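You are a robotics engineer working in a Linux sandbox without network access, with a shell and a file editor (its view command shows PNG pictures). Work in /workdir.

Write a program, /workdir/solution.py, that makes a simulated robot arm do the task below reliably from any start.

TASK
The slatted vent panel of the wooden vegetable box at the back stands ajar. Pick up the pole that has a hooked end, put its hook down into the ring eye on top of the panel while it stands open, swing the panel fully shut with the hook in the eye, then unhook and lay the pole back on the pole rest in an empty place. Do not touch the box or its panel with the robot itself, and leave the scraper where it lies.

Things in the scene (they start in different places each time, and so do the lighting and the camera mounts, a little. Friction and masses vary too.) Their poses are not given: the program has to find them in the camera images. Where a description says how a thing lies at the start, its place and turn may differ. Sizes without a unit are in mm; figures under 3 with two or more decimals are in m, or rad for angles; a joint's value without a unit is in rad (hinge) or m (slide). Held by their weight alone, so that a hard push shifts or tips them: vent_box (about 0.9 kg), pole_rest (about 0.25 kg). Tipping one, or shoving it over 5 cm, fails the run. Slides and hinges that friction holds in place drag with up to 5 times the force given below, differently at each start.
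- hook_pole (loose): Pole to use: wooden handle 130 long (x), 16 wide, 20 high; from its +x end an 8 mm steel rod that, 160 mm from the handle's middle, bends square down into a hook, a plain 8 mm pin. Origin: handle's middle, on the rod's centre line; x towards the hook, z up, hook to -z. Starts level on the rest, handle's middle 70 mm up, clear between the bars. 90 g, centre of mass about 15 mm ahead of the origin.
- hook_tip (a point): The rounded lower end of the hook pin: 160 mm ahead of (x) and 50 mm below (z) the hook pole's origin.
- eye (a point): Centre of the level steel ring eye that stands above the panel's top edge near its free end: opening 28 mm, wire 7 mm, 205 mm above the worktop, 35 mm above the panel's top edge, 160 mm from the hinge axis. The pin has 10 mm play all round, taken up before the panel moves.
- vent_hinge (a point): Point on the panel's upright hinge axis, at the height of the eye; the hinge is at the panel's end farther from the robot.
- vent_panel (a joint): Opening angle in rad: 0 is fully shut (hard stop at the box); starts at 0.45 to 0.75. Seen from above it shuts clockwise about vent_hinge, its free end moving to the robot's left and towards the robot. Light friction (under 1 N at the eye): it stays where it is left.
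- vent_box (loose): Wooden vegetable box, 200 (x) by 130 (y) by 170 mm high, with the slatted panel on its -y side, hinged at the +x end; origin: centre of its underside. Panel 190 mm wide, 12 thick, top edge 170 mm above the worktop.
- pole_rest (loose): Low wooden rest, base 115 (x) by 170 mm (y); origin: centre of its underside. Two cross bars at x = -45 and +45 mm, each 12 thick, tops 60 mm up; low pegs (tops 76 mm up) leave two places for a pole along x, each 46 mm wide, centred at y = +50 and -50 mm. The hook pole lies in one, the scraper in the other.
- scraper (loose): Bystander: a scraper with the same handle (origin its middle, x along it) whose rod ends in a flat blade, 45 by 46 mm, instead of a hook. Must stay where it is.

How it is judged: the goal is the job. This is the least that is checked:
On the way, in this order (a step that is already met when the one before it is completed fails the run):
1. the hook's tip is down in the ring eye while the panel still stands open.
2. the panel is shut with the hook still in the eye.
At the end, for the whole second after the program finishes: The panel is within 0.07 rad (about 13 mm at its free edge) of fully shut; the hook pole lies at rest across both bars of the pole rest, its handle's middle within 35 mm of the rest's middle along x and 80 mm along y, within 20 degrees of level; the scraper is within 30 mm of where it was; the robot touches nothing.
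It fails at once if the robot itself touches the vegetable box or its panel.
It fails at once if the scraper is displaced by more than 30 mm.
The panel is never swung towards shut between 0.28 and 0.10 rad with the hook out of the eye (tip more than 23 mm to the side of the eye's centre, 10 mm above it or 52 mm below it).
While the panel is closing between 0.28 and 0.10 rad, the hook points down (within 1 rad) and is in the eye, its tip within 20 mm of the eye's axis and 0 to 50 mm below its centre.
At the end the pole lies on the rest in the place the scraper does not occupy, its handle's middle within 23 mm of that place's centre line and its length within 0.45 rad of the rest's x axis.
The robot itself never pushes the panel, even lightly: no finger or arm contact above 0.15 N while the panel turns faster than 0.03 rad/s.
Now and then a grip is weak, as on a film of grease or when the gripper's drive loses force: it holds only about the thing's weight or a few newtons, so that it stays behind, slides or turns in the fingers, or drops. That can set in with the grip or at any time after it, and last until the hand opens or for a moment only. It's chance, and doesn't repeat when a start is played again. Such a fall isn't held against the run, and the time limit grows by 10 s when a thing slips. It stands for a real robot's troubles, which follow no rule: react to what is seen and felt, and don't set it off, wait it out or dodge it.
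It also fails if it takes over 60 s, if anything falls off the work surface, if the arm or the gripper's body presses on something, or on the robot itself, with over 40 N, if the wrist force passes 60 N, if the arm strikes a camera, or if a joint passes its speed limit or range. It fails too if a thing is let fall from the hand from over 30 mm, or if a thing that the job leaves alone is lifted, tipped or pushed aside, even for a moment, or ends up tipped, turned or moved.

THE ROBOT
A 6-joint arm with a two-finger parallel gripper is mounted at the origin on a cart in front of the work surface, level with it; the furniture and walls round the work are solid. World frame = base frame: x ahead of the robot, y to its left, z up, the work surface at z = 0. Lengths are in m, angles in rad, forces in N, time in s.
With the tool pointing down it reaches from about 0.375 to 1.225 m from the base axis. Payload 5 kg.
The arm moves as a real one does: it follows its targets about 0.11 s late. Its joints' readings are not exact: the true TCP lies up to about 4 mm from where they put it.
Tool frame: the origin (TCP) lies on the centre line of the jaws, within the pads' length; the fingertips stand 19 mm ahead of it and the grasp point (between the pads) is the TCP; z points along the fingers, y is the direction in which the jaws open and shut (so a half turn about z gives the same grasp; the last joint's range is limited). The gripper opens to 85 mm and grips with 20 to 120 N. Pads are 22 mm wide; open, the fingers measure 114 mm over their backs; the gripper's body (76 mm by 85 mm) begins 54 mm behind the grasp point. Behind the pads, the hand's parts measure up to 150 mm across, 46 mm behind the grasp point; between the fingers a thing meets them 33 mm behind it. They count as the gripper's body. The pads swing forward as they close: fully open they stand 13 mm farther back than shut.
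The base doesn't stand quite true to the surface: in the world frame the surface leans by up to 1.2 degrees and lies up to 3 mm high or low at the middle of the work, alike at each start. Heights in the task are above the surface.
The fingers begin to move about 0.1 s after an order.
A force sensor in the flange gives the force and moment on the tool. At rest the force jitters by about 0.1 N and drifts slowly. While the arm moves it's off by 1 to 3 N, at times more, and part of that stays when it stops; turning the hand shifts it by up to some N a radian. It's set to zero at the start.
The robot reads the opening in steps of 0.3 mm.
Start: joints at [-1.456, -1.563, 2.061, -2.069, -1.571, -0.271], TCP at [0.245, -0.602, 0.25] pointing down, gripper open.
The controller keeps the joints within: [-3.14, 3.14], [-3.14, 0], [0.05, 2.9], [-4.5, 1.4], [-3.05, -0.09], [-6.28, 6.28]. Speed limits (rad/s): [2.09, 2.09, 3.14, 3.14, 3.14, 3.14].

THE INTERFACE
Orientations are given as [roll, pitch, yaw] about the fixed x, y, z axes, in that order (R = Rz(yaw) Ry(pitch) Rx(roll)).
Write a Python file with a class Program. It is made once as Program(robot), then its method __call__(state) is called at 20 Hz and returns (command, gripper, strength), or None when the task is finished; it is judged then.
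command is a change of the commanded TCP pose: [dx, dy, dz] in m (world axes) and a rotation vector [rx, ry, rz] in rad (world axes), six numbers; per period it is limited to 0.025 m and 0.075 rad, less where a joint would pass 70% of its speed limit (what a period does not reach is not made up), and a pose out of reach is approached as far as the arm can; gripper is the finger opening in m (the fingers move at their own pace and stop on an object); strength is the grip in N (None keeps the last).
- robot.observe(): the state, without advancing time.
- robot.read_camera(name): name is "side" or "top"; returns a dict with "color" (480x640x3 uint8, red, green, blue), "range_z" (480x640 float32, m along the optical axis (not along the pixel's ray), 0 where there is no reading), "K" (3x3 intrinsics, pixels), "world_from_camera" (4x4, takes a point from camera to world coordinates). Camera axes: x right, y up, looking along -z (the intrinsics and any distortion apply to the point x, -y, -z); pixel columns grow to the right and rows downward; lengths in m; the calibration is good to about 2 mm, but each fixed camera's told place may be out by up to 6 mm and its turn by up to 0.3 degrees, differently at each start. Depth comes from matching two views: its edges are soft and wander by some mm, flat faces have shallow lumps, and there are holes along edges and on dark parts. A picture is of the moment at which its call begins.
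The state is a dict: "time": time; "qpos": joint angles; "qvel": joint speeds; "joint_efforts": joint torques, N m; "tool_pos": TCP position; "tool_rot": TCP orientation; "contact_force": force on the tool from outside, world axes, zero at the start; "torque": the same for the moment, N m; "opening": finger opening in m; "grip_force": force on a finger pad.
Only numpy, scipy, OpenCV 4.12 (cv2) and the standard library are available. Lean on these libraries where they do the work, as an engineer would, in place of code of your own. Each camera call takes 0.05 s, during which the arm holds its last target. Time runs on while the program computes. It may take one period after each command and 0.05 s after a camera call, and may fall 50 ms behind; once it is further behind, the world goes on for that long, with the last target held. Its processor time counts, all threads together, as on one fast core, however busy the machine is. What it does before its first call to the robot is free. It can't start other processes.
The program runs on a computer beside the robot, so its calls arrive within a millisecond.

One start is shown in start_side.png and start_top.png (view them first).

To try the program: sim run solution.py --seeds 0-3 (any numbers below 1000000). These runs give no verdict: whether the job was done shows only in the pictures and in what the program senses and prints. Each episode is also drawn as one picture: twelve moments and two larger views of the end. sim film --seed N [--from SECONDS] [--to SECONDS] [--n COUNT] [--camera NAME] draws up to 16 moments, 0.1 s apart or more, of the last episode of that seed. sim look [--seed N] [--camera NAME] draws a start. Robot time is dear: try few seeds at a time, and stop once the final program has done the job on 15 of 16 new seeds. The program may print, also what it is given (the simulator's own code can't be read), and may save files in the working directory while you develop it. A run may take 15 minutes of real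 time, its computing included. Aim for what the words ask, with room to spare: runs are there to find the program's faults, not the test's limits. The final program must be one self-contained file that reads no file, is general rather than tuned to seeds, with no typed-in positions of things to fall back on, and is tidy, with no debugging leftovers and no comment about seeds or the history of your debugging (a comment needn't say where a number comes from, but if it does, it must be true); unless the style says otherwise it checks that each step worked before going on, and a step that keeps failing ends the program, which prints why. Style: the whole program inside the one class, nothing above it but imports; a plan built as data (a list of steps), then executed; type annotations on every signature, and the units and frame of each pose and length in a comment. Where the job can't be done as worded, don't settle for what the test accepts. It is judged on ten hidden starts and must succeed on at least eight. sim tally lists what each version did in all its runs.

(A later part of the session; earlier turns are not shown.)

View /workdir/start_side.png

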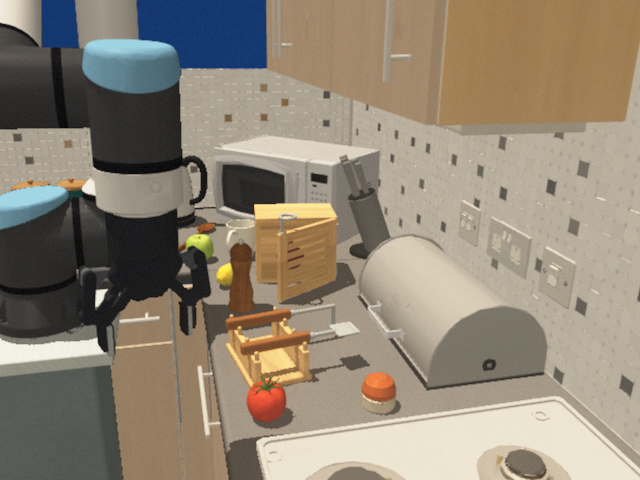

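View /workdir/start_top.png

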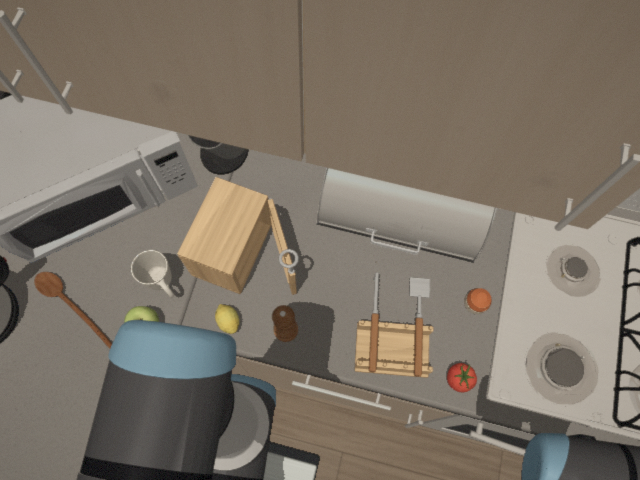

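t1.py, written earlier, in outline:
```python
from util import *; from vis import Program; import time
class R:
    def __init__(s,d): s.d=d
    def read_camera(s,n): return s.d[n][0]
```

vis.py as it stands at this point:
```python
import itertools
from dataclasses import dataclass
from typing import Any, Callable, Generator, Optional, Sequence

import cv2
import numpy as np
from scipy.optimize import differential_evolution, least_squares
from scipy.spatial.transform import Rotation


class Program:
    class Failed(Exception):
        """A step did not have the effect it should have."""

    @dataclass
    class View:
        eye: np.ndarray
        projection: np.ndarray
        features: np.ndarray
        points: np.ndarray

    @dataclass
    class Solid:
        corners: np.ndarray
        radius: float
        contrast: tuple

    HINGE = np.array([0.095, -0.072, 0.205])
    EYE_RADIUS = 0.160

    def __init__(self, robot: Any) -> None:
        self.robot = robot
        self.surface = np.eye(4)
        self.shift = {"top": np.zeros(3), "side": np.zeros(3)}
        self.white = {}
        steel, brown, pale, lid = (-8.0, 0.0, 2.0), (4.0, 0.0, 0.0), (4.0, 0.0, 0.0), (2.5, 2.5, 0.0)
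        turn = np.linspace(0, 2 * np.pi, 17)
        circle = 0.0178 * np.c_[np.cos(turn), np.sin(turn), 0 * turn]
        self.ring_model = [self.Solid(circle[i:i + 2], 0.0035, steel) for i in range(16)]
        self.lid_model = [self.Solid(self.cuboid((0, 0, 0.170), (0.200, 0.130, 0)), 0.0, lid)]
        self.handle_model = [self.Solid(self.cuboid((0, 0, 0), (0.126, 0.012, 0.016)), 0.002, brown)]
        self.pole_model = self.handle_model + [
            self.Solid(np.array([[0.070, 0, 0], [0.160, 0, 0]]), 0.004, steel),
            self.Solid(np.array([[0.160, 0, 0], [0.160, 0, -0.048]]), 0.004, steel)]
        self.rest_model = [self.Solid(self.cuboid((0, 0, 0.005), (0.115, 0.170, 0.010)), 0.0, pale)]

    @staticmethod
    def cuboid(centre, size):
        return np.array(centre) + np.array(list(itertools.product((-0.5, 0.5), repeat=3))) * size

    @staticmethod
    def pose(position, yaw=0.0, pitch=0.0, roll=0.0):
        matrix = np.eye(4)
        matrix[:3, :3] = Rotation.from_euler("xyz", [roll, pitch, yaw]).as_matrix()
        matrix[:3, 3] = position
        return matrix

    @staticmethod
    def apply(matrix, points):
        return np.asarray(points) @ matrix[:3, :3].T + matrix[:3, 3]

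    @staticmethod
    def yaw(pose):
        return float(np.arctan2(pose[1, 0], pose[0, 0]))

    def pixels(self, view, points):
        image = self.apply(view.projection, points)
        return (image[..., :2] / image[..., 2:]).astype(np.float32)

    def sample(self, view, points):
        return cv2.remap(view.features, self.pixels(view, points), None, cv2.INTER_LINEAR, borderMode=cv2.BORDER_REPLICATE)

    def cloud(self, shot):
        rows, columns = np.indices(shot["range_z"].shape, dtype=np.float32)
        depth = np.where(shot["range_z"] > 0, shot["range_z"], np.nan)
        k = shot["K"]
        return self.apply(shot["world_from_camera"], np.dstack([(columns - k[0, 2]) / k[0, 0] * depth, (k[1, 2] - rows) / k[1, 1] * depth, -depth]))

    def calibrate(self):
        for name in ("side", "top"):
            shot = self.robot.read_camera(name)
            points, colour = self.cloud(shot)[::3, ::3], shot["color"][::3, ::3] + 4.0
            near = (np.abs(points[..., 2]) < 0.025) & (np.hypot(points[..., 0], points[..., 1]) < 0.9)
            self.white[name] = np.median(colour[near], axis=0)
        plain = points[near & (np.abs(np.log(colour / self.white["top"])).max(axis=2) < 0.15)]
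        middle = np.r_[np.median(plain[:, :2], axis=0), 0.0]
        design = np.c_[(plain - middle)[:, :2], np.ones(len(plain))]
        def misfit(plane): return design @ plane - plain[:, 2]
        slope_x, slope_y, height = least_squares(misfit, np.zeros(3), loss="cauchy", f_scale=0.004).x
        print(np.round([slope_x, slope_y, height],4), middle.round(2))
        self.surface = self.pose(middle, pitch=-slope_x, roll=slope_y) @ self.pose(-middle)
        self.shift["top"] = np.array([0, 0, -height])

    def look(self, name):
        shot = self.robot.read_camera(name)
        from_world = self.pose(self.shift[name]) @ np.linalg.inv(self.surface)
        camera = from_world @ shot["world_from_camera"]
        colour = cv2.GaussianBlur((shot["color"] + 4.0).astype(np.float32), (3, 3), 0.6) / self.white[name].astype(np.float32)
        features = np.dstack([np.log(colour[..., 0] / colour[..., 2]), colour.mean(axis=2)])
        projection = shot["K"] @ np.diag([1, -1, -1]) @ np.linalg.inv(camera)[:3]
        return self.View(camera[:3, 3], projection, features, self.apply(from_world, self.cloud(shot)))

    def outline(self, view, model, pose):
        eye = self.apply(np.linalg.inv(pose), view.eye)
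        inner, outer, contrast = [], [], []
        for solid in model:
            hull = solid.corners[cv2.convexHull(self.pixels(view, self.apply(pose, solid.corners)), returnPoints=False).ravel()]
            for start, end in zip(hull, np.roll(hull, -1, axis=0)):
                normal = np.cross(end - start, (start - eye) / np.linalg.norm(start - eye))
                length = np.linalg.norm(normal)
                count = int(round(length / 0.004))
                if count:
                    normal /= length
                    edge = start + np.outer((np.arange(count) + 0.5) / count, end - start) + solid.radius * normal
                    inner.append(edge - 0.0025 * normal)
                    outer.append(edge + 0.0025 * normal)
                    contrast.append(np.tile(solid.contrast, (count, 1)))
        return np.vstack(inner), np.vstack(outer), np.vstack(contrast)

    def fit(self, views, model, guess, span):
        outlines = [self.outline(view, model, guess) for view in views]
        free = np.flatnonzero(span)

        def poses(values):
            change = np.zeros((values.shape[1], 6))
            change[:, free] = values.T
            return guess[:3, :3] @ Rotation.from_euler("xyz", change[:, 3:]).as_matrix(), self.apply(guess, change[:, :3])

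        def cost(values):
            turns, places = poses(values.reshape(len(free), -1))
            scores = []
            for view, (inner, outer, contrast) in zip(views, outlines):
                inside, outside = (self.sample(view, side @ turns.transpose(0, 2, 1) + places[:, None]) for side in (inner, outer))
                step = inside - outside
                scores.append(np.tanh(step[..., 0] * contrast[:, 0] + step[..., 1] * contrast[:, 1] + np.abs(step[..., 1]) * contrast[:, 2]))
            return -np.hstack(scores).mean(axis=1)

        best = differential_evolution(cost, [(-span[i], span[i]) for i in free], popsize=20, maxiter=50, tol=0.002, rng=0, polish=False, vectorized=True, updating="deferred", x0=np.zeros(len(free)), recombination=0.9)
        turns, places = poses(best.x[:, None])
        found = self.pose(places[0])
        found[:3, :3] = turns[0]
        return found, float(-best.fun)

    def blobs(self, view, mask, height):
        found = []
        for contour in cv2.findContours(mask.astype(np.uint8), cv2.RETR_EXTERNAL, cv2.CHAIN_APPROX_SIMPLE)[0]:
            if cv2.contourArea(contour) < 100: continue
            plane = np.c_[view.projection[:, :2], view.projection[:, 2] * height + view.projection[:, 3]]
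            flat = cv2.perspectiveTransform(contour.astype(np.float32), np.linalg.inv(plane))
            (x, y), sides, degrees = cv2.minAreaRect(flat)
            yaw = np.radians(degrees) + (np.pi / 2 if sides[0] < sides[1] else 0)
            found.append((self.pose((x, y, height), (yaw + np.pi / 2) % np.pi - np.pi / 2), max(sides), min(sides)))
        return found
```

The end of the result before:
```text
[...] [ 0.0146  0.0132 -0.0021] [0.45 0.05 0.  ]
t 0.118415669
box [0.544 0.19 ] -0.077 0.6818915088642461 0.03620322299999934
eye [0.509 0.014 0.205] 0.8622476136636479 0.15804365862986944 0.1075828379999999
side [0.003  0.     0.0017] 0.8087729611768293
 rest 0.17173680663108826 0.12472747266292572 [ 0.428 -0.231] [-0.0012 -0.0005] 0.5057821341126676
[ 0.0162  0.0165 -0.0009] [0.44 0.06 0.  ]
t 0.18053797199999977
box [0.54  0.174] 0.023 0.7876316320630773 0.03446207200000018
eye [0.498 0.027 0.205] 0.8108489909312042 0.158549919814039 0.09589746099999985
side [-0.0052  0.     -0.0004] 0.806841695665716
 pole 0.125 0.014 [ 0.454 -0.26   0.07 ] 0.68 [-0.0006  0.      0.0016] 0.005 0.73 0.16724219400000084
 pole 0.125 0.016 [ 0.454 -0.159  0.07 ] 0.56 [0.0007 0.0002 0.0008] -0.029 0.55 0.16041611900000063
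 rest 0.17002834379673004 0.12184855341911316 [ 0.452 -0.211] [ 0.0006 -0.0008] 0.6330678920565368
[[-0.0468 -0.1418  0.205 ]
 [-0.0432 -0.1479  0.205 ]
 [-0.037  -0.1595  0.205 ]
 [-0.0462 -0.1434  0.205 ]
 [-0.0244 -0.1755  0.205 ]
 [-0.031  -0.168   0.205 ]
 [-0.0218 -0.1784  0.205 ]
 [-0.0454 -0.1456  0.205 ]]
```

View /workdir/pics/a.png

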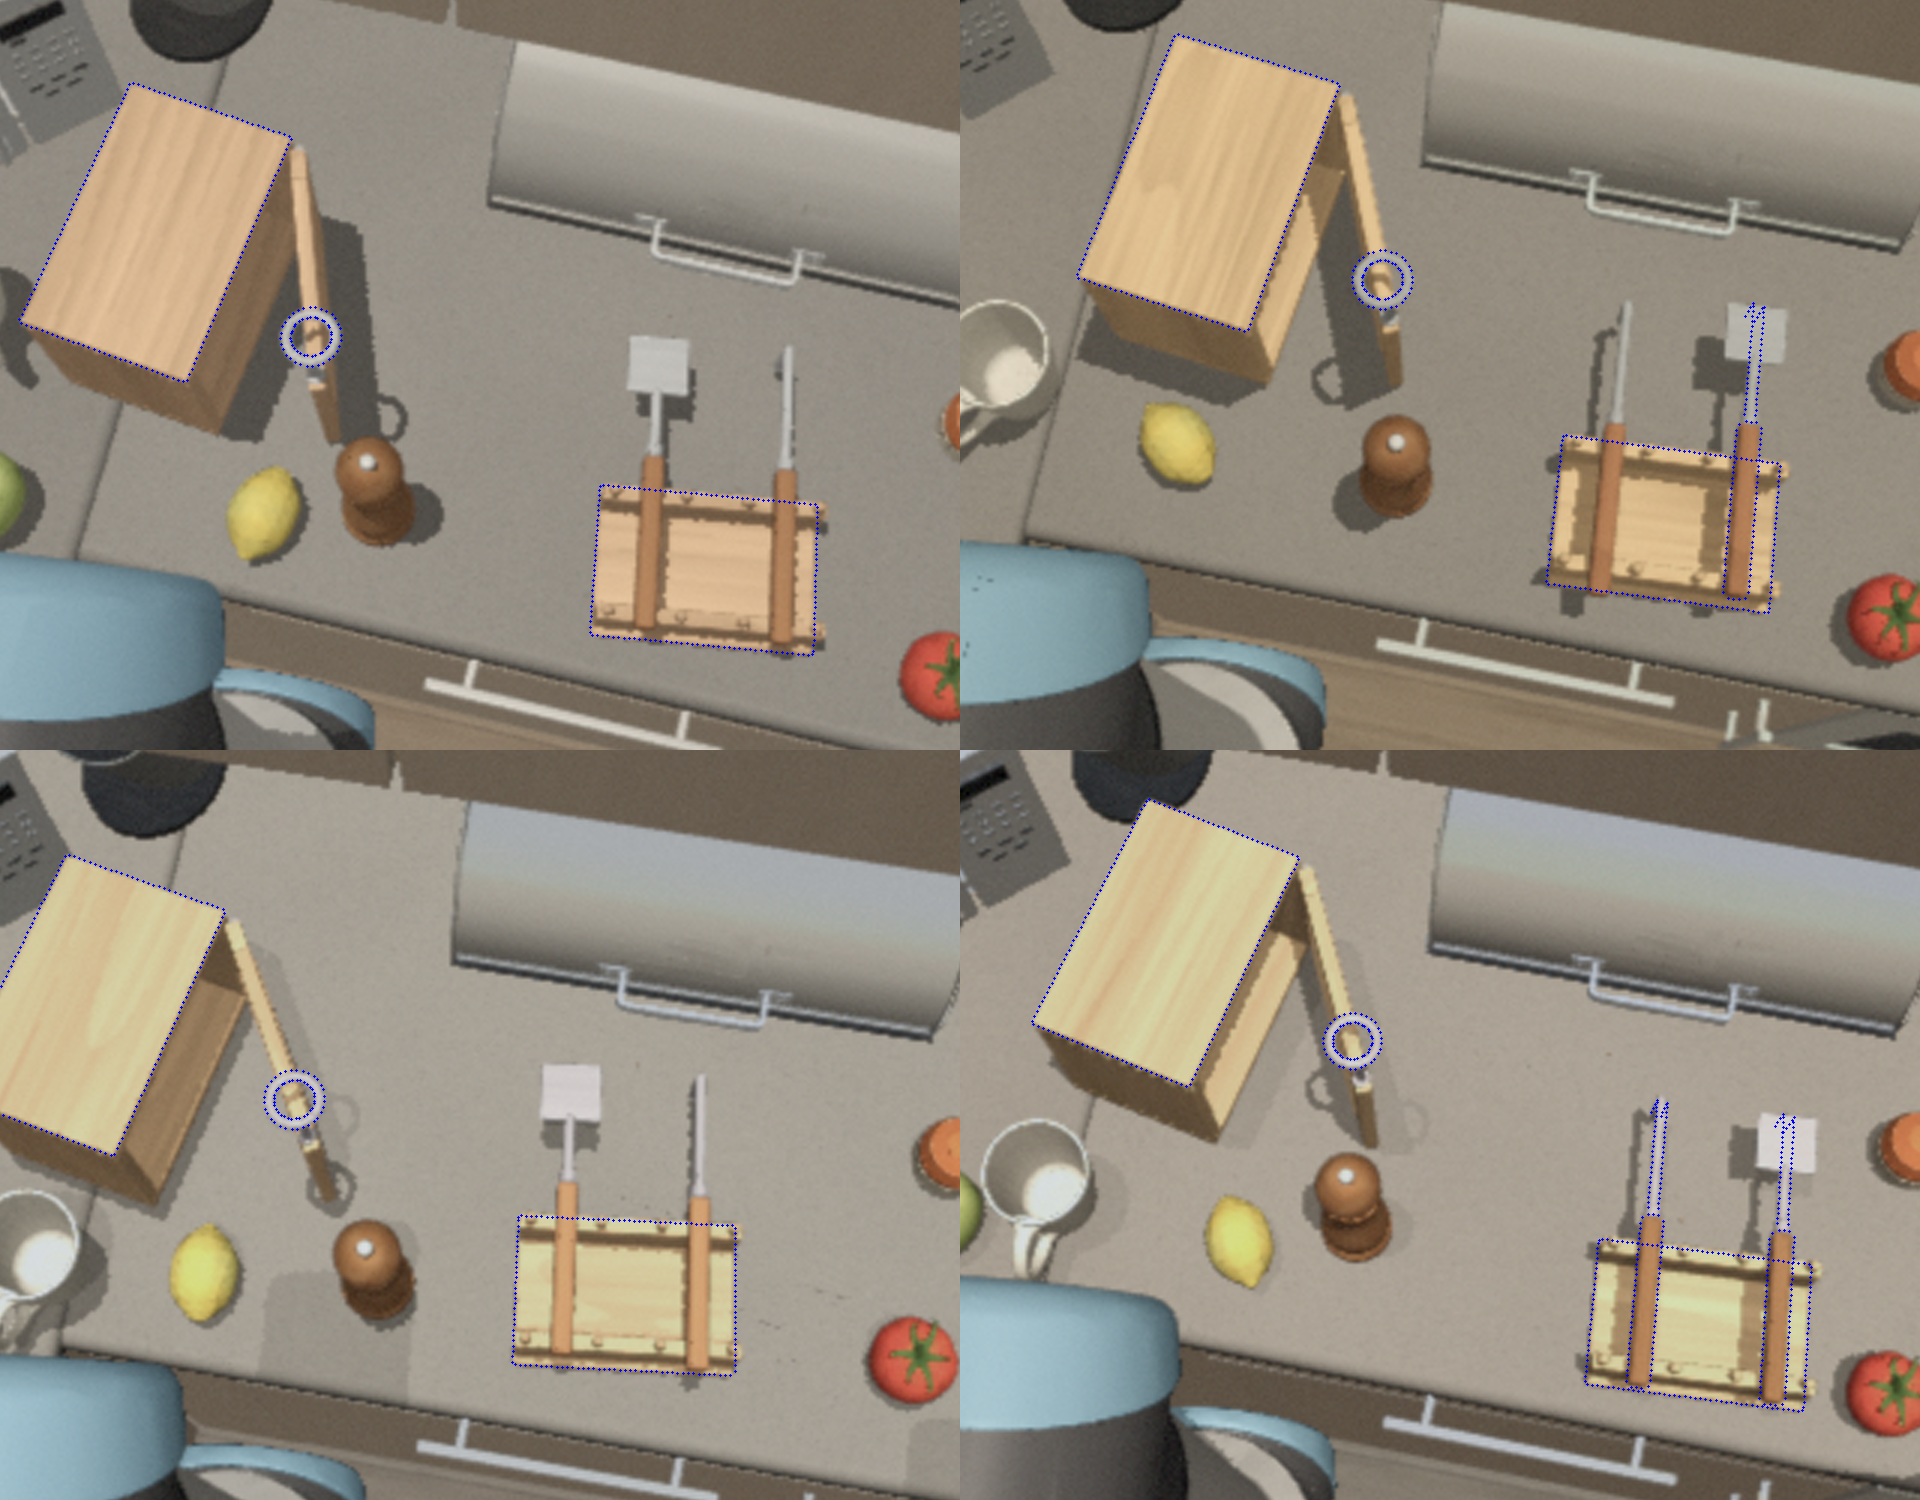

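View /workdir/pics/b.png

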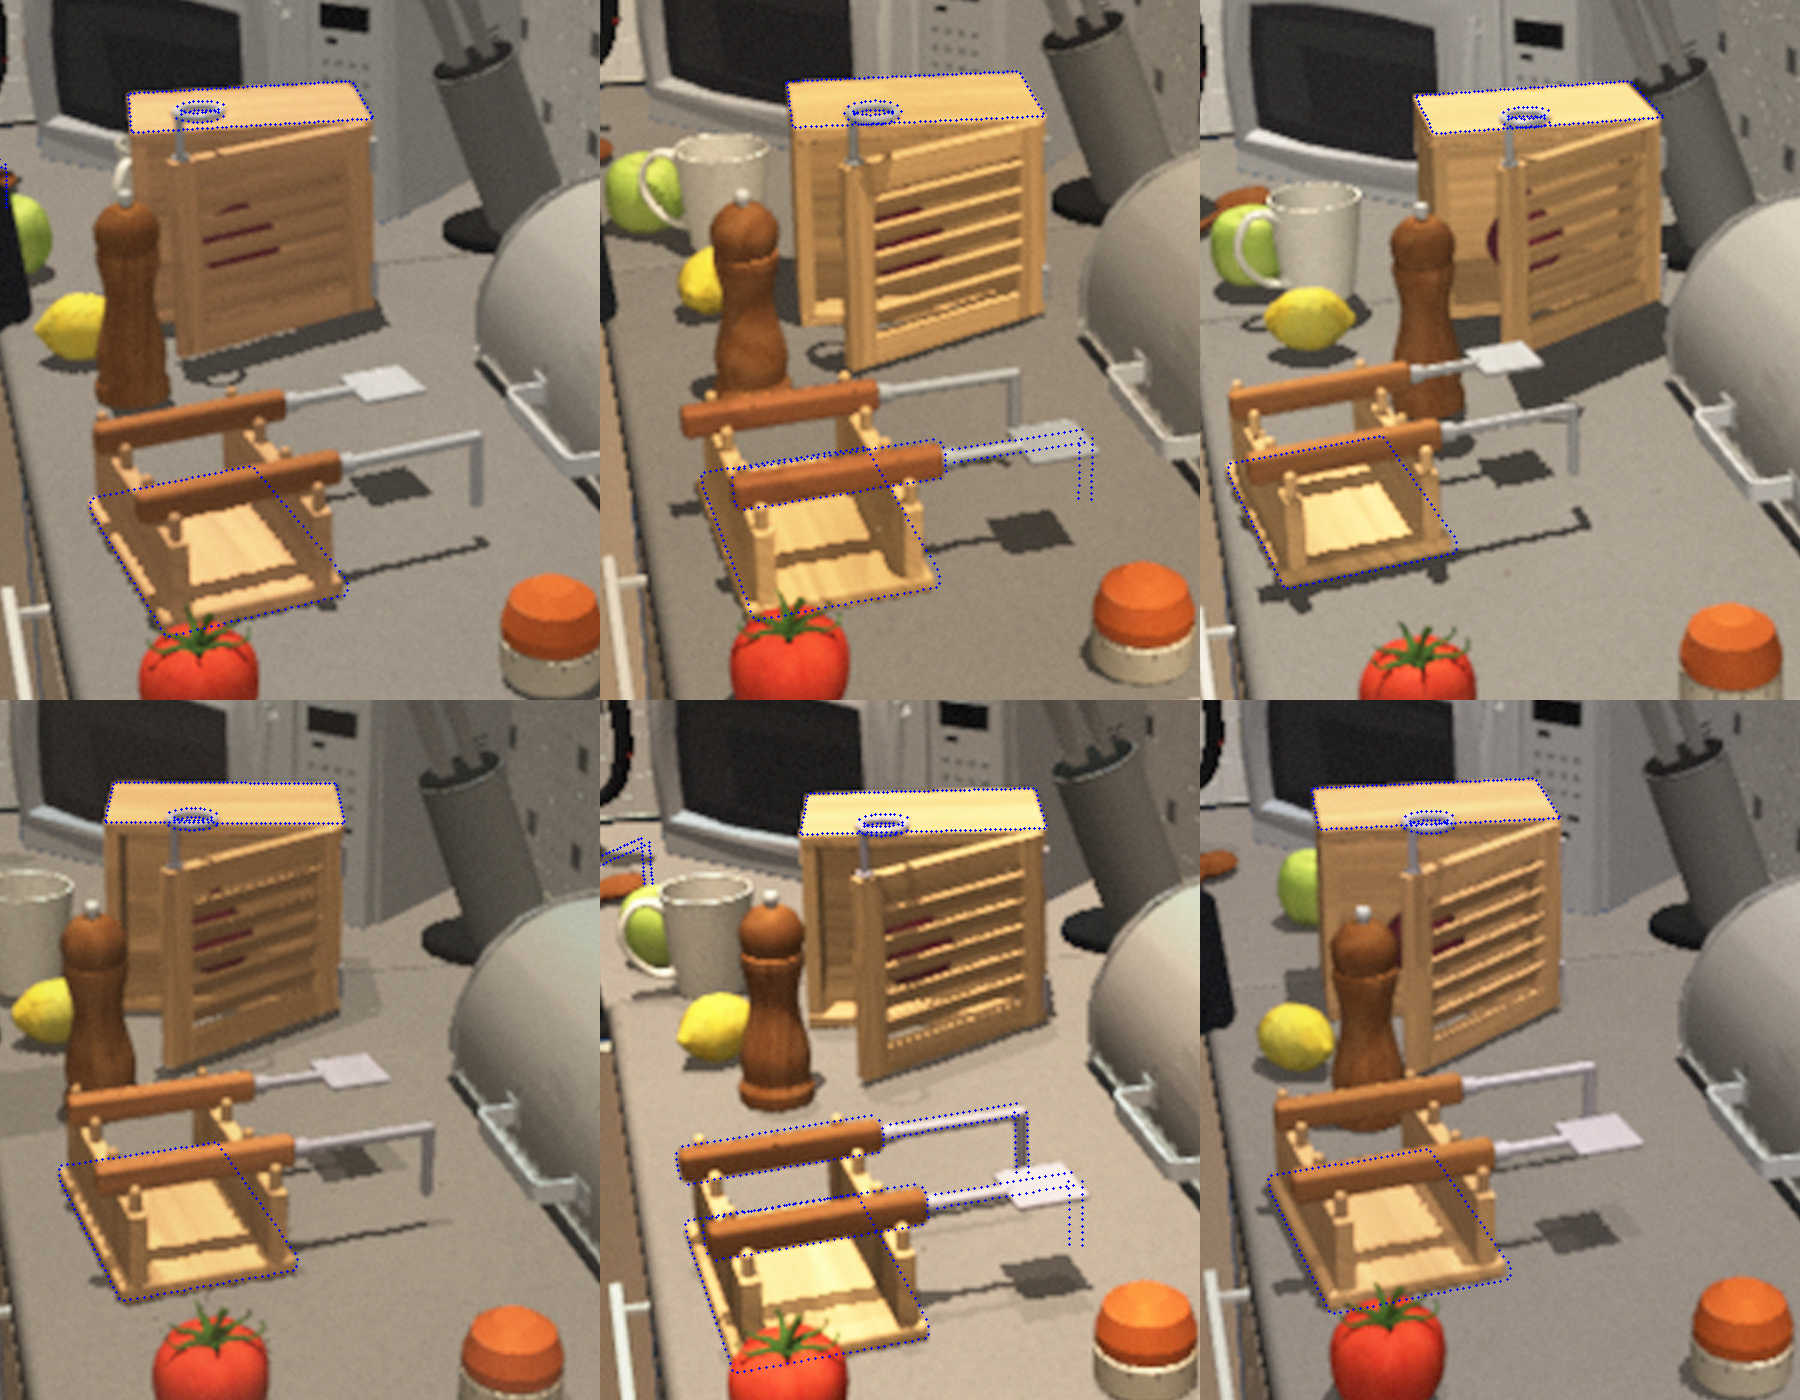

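```bash
cd /workdir; cat > t2.py <<'E'
from t1 import *
from scipy.optimize import least_squares
rows=[]
for i in range(8):
    d=load(i);p=Program(R(d));p.calibrate();v=p.look('top')
    C=v.features[...,0];Z=v.points[...,2]
    m=((abs(Z-.17)<.012)&(C>.1)&(C<.55)).astype(np.uint8)
    m=cv2.morphologyEx(cv2.morphologyEx(m,cv2.MORPH_CLOSE,np.ones((3,3))),cv2.MORPH_OPEN,np.ones((13,13)))
    T,l,w=min(p.blobs(v,m,.17),key=lambda b:abs(b[1]-.2)+abs(b[2]-.13));T[2,3]=0
    box,q=p.fit([v],p.lid_model,T,(.015,.015,0,0,0,.12))
    best=max((p.fit([v],p.ring_model,box@p.pose(p.HINGE,a)@p.pose((-.16,0,0)),(.01,.02,0,0,0,0)) for a in (.45,.6,.75)),key=lambda r:r[1])
    e=p.apply(np.linalg.inv(box),best[0][:3,3]);a=np.arctan2(*(p.HINGE-e)[1::-1])
    mod=[p.Solid(p.cuboid((-.095,0,-.035),(.19,.012,0)),0,(2.5,2.5,0))]
    T,q=p.fit([v],mod,box@p.pose(p.HINGE,a),(.008,.008,0,0,0,.05));T=np.linalg.inv(box)@T
    print(T[:2,3].round(4),round(p.yaw(T),3),round(a,3),q,p.apply(np.linalg.inv(T),e).round(4))
    for s in (1,-1):
        pass
E
python3 t2.py | grep -v '\] \[0.4'
```

```text
[ 0.0948 -0.0712] 0.455 0.457 0.6319539547481975 [-0.1582 -0.0012  0.    ]
[ 0.0936 -0.0717] 0.507 0.502 0.629307219603983 [-0.1566 -0.0003  0.    ]
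[ 0.0928 -0.0736] 0.552 0.585 0.6154910916026199 [-0.1555 -0.005   0.    ]
[ 0.0953 -0.0708] 0.479 0.468 0.5871847311028353 [-0.159   0.0008  0.    ]
[ 0.0936 -0.0718] 0.72 0.714 0.5451799023799847 [-1.571e-01 -1.000e-04  0.000e+00]
[ 0.0948 -0.0713] 0.66 0.651 0.5195973733045315 [-0.1587  0.0008  0.    ]
[ 0.0955 -0.0716] 0.74 0.739 0.5196027973862751 [-0.1587  0.0003  0.    ]
[ 0.0946 -0.0719] 0.482 0.483 0.6601406370559557 [-0.1582 -0.0005  0.    ]
```

```bash
cd /workdir; python3 - <<'E'
s=open('vis.py').read()
s=s.replace("        print(np.round([slope_x, slope_y, height],4), middle.round(2))\n","").replace("[0.095, -0.072, 0.205]","[0.096, -0.072, 0.205]")
s=s.replace("        self.white = {}\n","""        self.white = {}
        self.state = {}
        self.opening = 0.085
        self.holding = False
        self.run = self.execute()
""")
s+='''
    TIP = np.array([0.160, 0.0, -0.050])
    FLIP = np.diag([1.0, -1.0, -1.0, 1.0])

    def __call__(self, state):
        self.state = state
        command = next(self.run, None)
        return None if command is None else (command, self.opening, 80.0)

    def hand(self):
        roll, pitch, yaw = self.state["tool_rot"]
        return np.linalg.inv(self.surface) @ self.pose(self.state["tool_pos"], yaw, pitch, roll) @ self.FLIP

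    def command(self, target):
        old, new = self.surface @ self.target, self.surface @ target
        self.target = target
        return np.r_[new[:3, 3] - old[:3, 3], Rotation.from_matrix(new[:3, :3] @ old[:3, :3].T).as_rotvec()]

    def wait(self, seconds):
        for _ in range(round(seconds / 0.05)):
            yield np.zeros(6)

    def follow(self, path, seconds):
        steps = max(4, int(np.ceil(seconds / 0.05)))
        for share in 0.5 - 0.5 * np.cos(np.pi * np.arange(1, steps + 1) / steps):
            yield self.command(path(share))

    def move(self, goal, speed, settle=0.25):
        start = self.target
        shift = goal[:3, 3] - start[:3, 3]
        turn = Rotation.from_matrix(goal[:3, :3] @ start[:3, :3].T).as_rotvec()
        def path(share):
            pose = self.pose(start[:3, 3] + share * shift)
            pose[:3, :3] = Rotation.from_rotvec(share * turn).as_matrix() @ start[:3, :3]
            return pose
        distance = np.linalg.norm(shift)
        yield from self.follow(path, max(np.pi / 2 * distance / speed, np.pi / 2 * np.linalg.norm(turn) / 1.1, np.pi * np.sqrt(distance / 2 / 0.9)))
        yield from self.wait(settle)

    def panel_angle(self, eye):
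        arm = self.HINGE - self.apply(np.linalg.inv(self.box), eye)
        return float(np.arctan2(arm[1], arm[0]))

    def eye_frame(self, angle):
        return self.box @ self.pose(self.HINGE, angle) @ self.pose((-self.EYE_RADIUS, 0, 0))

    def survey(self):
        top = self.look("top")
        warmth, height = top.features[..., 0], top.points[..., 2]
        mask = ((np.abs(height - 0.170) < 0.012) & (warmth > 0.08) & (warmth < 0.55)).astype(np.uint8)
        mask = cv2.morphologyEx(cv2.morphologyEx(mask, cv2.MORPH_CLOSE, np.ones((3, 3))), cv2.MORPH_OPEN, np.ones((13, 13)))
        guess = min(self.blobs(top, mask, 0.170), key=lambda b: abs(b[1] - .2) + abs(b[2] - .13))[0] @ self.pose((0, 0, -0.170))
        self.box, q = self.fit([top], self.lid_model, guess, (.015, .015, 0, 0, 0, .12))
        ring, q2 = max((self.fit([top], self.ring_model, self.eye_frame(a), (.008, .02, 0, 0, 0, 0)) for a in (.45, .6, .75)), key=lambda r: r[1])
        self.eye = ring[:3, 3]
        seen, q3 = self.fit([self.look("side")], self.ring_model, self.pose(self.eye), (.022, 0, .022, 0, 0, 0))
        self.shift["side"] += self.eye - seen[:3, 3]
        mask = cv2.morphologyEx((warmth > .1).astype(np.uint8), cv2.MORPH_OPEN, np.ones((15, 15)))
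        guess = min(self.blobs(top, mask, 0.01), key=lambda b: abs(b[1] - .17) + abs(b[2] - .12))[0]
        guess = guess @ self.pose((0, 0, -0.01), -np.pi / 2 * np.sign(self.yaw(guess)))
        self.rest, q4 = self.fit([top], self.rest_model, guess, (.015, .015, 0, 0, 0, .08))
        poles = [self.fit([top], self.pole_model, self.rest @ self.pose((0, y, 0.07)), (.025, .015, 0, 0, 0, .12)) for y in (0.05, -0.05)]
        blade = np.array([[[x, y, 0] for x in (0.13, 0.14, 0.15) for y in (-0.014, 0.014)]])
        steel = [self.sample(top, self.apply(p, blade))[0].mean(axis=0) for p, _ in poles]
        k = int(np.argmax([s[0] for s in steel]))
        self.pole, self.place = poles[k][0], self.rest @ self.pose((0, (0.05, -0.05)[k], 0.07))
        print("survey", np.round([q, q2, q3, q4, poles[0][1], poles[1][1]], 2), np.round(steel, 2).tolist(), k, self.eye.round(3), round(self.panel_angle(self.eye), 3), (np.linalg.inv(self.place) @ self.pole)[:2, 3].round(3))
        yield from ()

    def sight(self, tag):
        views = [self.look("top"), self.look("side")]
        guess = self.hand() @ self.held
        pole, q = self.fit(views, self.pole_model, guess, (.015, .015, .012, 0, .15, .03))
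        self.held = np.linalg.inv(self.hand()) @ pole
        print(tag, round(self.state["time"], 2), "q %.2f" % q, "held", (self.held[:3, 3] * 1e3).round(1), Rotation.from_matrix(self.held[:3, :3]).as_euler("xyz").round(3), "tip", (self.apply(pole, self.TIP) * 1e3).round(1), "lag", ((self.hand() - self.target)[:3, 3] * 1e3).round(1))
        return views

    def for_tip(self, tip, yaw):
        hand = self.pose((0, 0, 0), yaw)
        hand[:3, 3] = tip - self.apply(hand @ self.held, self.TIP)
        return hand

    def see_eye(self, top, angle):
        ring, q = self.fit([top], self.ring_model, self.eye_frame(angle), (.006, .015, 0, 0, 0, 0))
        self.eye = ring[:3, 3]
        box, qb = self.fit([top], self.lid_model, self.box, (.006, .006, 0, 0, 0, .04))
        print("   eye", (self.eye * 1e3).round(1), "angle %.3f q %.2f" % (self.panel_angle(self.eye), q), "box", ((box - self.box)[:2, 3] * 1e3).round(1), round(self.yaw(box) - self.yaw(self.box), 3), round(qb, 2))

    def execute(self):
        self.calibrate()
        self.target = self.hand()
        yield from self.survey()
        up = lambda z: self.pose((0, 0, z))
        along = (np.linalg.inv(self.place) @ self.pole)[0, 3]
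        grip = min(0.015, 0.018 - along)
        grasp = self.pole @ self.pose((grip, 0, -0.001))
        self.held = np.linalg.inv(grasp) @ self.pole
        self.opening = 0.05
        yield from self.move(up(0.13) @ grasp, 0.4, 0)
        yield from self.move(grasp, 0.2)
        self.opening = 0.0
        yield from self.wait(0.9)
        self.sight("gripped")
        yield from self.move(up(0.03) @ grasp, 0.2)
        self.sight("lifted")
        yield from self.move(up(0.22) @ grasp, 0.3)
        self.sight("high")
        a0 = self.panel_angle(self.eye)
        for yaw in np.arange(0, -1.0, -0.05):
            if min(np.hypot(*self.for_tip(self.eye_frame(a)[:3, 3], yaw)[:2, 3]) for a in (a0, a0 / 2, -0.06)) > 0.39:
                break
        print("yaw", yaw)
        yield from self.move(self.for_tip(self.eye + (0, 0, 0.035), yaw), 0.3, 0)
        yield from self.move(self.for_tip(self.eye + (0, 0, 0.018), yaw), 0.1)
        self.see_eye(self.sight("hover")[0], a0)
        yield from self.move(self.for_tip(self.eye + (0, 0, 0.012), yaw), 0.1)
        self.see_eye(self.sight("hover2")[0], a0)
        yield from self.move(self.for_tip(self.eye + (0, 0, -0.02), yaw), 0.05)
        self.see_eye(self.sight("in")[0], a0)
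        last = a0
        for a in (0.3, 0.05, 0.02, 0.0, -0.015):
            def path(share):
                return self.for_tip(self.eye_frame(last + share * (a - 0.0625 - last))[:3, 3] + (0, 0, -0.02), yaw)
            yield from self.follow(path, max(0.4, (last - a + 0.0625) * 0.16 / 0.04))
            last = a - 0.0625
            yield from self.wait(0.25)
            self.see_eye(self.sight("swung %.3f" % a)[0], a)
            print("   F", self.state["contact_force"].round(2), self.state["torque"].round(3))
        yield from self.move(self.for_tip(self.eye + (0, 0, -0.02), yaw), 0.05, 0.1)
        yield from self.move(self.for_tip(self.eye + (0, 0, 0.035), yaw), 0.1)
        self.see_eye(self.sight("out")[0], 0)
        yield from self.move(up(0.22) @ self.place @ np.linalg.inv(self.held), 0.3, 0)
        yield from self.move(up(0.03) @ self.place @ np.linalg.inv(self.held), 0.25)
        self.sight("over")
        yield from self.move(up(0.0) @ self.place @ np.linalg.inv(self.held), 0.04)
        self.sight("down")
        print("   F", self.state["contact_force"].round(2), self.state["torque"].round(3))
        self.opening = 0.045
        yield from self.wait(0.6)
        yield from self.move(up(0.12) @ self.target, 0.25)
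        self.see_eye(self.look("top"), 0)
        pole, q = self.fit([self.look("top"), self.look("side")], self.pole_model, self.place, (.015, .015, .012, 0, .15, .1))
        print("end", q, (np.linalg.inv(self.place) @ pole)[:3].round(3))
'''
open('v1prog.py','w').write(s)
E
cat > logwrap.txt <<'E'


import pickle as _pk, time as _tm
_Base = Program
class _Robot:
    def __init__(s, r, log): s.r=r; s.log=log
    def observe(s): return s.r.observe()
    def read_camera(s, n):
        st=s.r.observe(); f=s.r.read_camera(n); s.log['shots'].append((n,st,f)); return f
class Program(_Base):
    def __init__(self, robot):
        self._log={'shots':[],'states':[]}
        super().__init__(_Robot(robot,self._log))
    def __call__(self, state):
        try: r=super().__call__(state)
        except Exception:
            import traceback; print(traceback.format_exc()); r=None
        self._log['states'].append((state,r))
        if r is None or (state['time']>68 and not hasattr(self,'_d')):
            self._d=1
            _pk.dump(self._log,open('/workdir/logs/%d.pkl'%_tm.time(),'wb'))
        return r
E
mkdir -p logs; cat v1prog.py logwrap.txt > dev.py; time sim run dev.py --seeds 0-0
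```

```text
seed 0: stopped at 24.81 s: the force at the wrist passed 60 N (24.81 s, 0.97 s of it while the program computed)
  peaks (forces smoothed over 0.04 s; joint_speed as a share of its limit): {'wrist_N': 60.32, 'joint_speed': 0.32}
  printed:
    survey [0.75 0.94 0.79 0.61 0.54 0.69] [[-0.07000000029802322, 1.340000033378601], [-0.0, 1.0199999809265137]] 1 [0.504 0.063 0.205] 0.454 [0.003 0.   ]
    gripped 4.42 q 0.49 held [-16.7 -12.4   4.8] [0.    0.009 0.03 ] tip [ 611.  -286.    22.6] lag [ 0.1 -0.2  0.2]
    lifted 5.29 q 0.42 held [-17.8 -17.2   7.1] [0.    0.032 0.049] tip [ 608.6 -287.8   50.9] lag [ 0. -0. -0.]
    high 6.75 q 0.45 held [-13.7  -6.3  -0.3] [-0.001 -0.     0.022] tip [ 613.6 -280.5  238.7] lag [ 0.  -0.  -0.1]
    yaw -0.45
    hover 9.82 q 0.66 held [-9.8 -1.1  0.5] [-0.001 -0.01   0.005] tip [508.8  62.9 225.1] lag [-0.1  0.  -0.1]
       eye [503.1  61.6 205. ] angle 0.458 q 0.82 box [-0.4  0. ] 0.002 0.53
    hover2 10.51 q 0.67 held [-9.3 -0.7  0.4] [-0.001 -0.009  0.001] tip [503.3  61.2 216.8] lag [-0.   0.  -0.1]
       eye [503.7  62.  205. ] angle 0.457 q 0.86 box [-0.2  0. ] 0.0 0.56
    in 11.98 q 0.68 held [-9.  -0.4  0.9] [-0.001  0.004 -0.007] tip [502.9  61.2 183.4] lag [-0.1  0.  -0.1]
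       eye [504.3  62.4 205. ] angle 0.456 q 0.80 box [-0.4 -0.1] 0.001 0.58
    swung 0.300 13.31 q 0.68 held [-9.7 -1.   0.7] [-0.001 -0.011 -0.006] tip [495.2  95.5 187.1] lag [-0. -0. -0.]
       eye [497.2  86.2 205. ] angle 0.299 q 0.90 box [-0.1 -0. ] 0.004 0.65
       F [-7.08 -2.44 -0.77] [-0.327  0.2   -0.04 ]
    swung 0.050 14.73 q 0.66 held [-8.8 -0.3  0.7] [-0.    -0.011 -0.016] tip [496.2 134.6 184.9] lag [-0.  -0.1 -0.1]
       eye [494.9 126.9 205. ] angle 0.044 q 0.96 box [-0.1  0.6] 0.007 0.67
       F [-7.39 -2.62 -0.82] [-0.351  0.276 -0.058]
    swung 0.020 15.54 q 0.65 held [-9.3  0.8  0. ] [-0.    -0.017 -0.024] tip [496.3 140.5 185.2] lag [-0.  -0.1 -0.1]
       eye [495.6 132.9 205. ] angle 0.006 q 0.95 box [0.1 1.2] 0.002 0.59
       F [-7.66 -2.68 -0.76] [-0.351  0.272 -0.059]
    swung 0.000 16.36 q 0.65 held [-9.1 -0.2  0.6] [-0.    -0.015 -0.023] tip [496.8 142.8 185.3] lag [-0.1 -0.1 -0.1]
       eye [496.  135.6 205. ] angle -0.011 q 0.95 box [0.1 0.9] 0.001 0.53
       F [-8.   -3.34 -0.55] [-0.674  0.419 -0.241]
    swung -0.015 17.18 q 0.64 held [-9.1 -0.5  0.8] [-0.    -0.011 -0.017] tip [497.7 146.6 184.3] lag [-0.1 -0.1 -0.1]
       eye [496.2 138.5 205. ] angle -0.029 q 0.95 box [1.  3.4] -0.012 0.54
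       F [-8.76 -3.65 -0.55] [-0.715  0.622 -0.295]
    out 18.91 q 0.60 held [-9.3 -1.3  0.3] [-0.001 -0.022 -0.006] tip [496.8 139.3 241.3] lag [-0.  -0.  -0.1]
       eye [495.9 138.5 205. ] angle -0.029 q 0.95 box [0.9 3.3] -0.011 0.55
    over 23.16 q 0.38 held [-16.6 -12.4   4.2] [-0.001  0.016  0.024] tip [ 600.9 -287.3   48. ] lag [-0.1  0.1 -0.1]
seed 0 drawn, picture: /workdir/pics/film_9_0.png
1 run

real	1m27.496s
user	0m0.041s
sys	0m0.024s
```

View /workdir/pics/film_9_0.png

```bash
cd /workdir; ls logs
```

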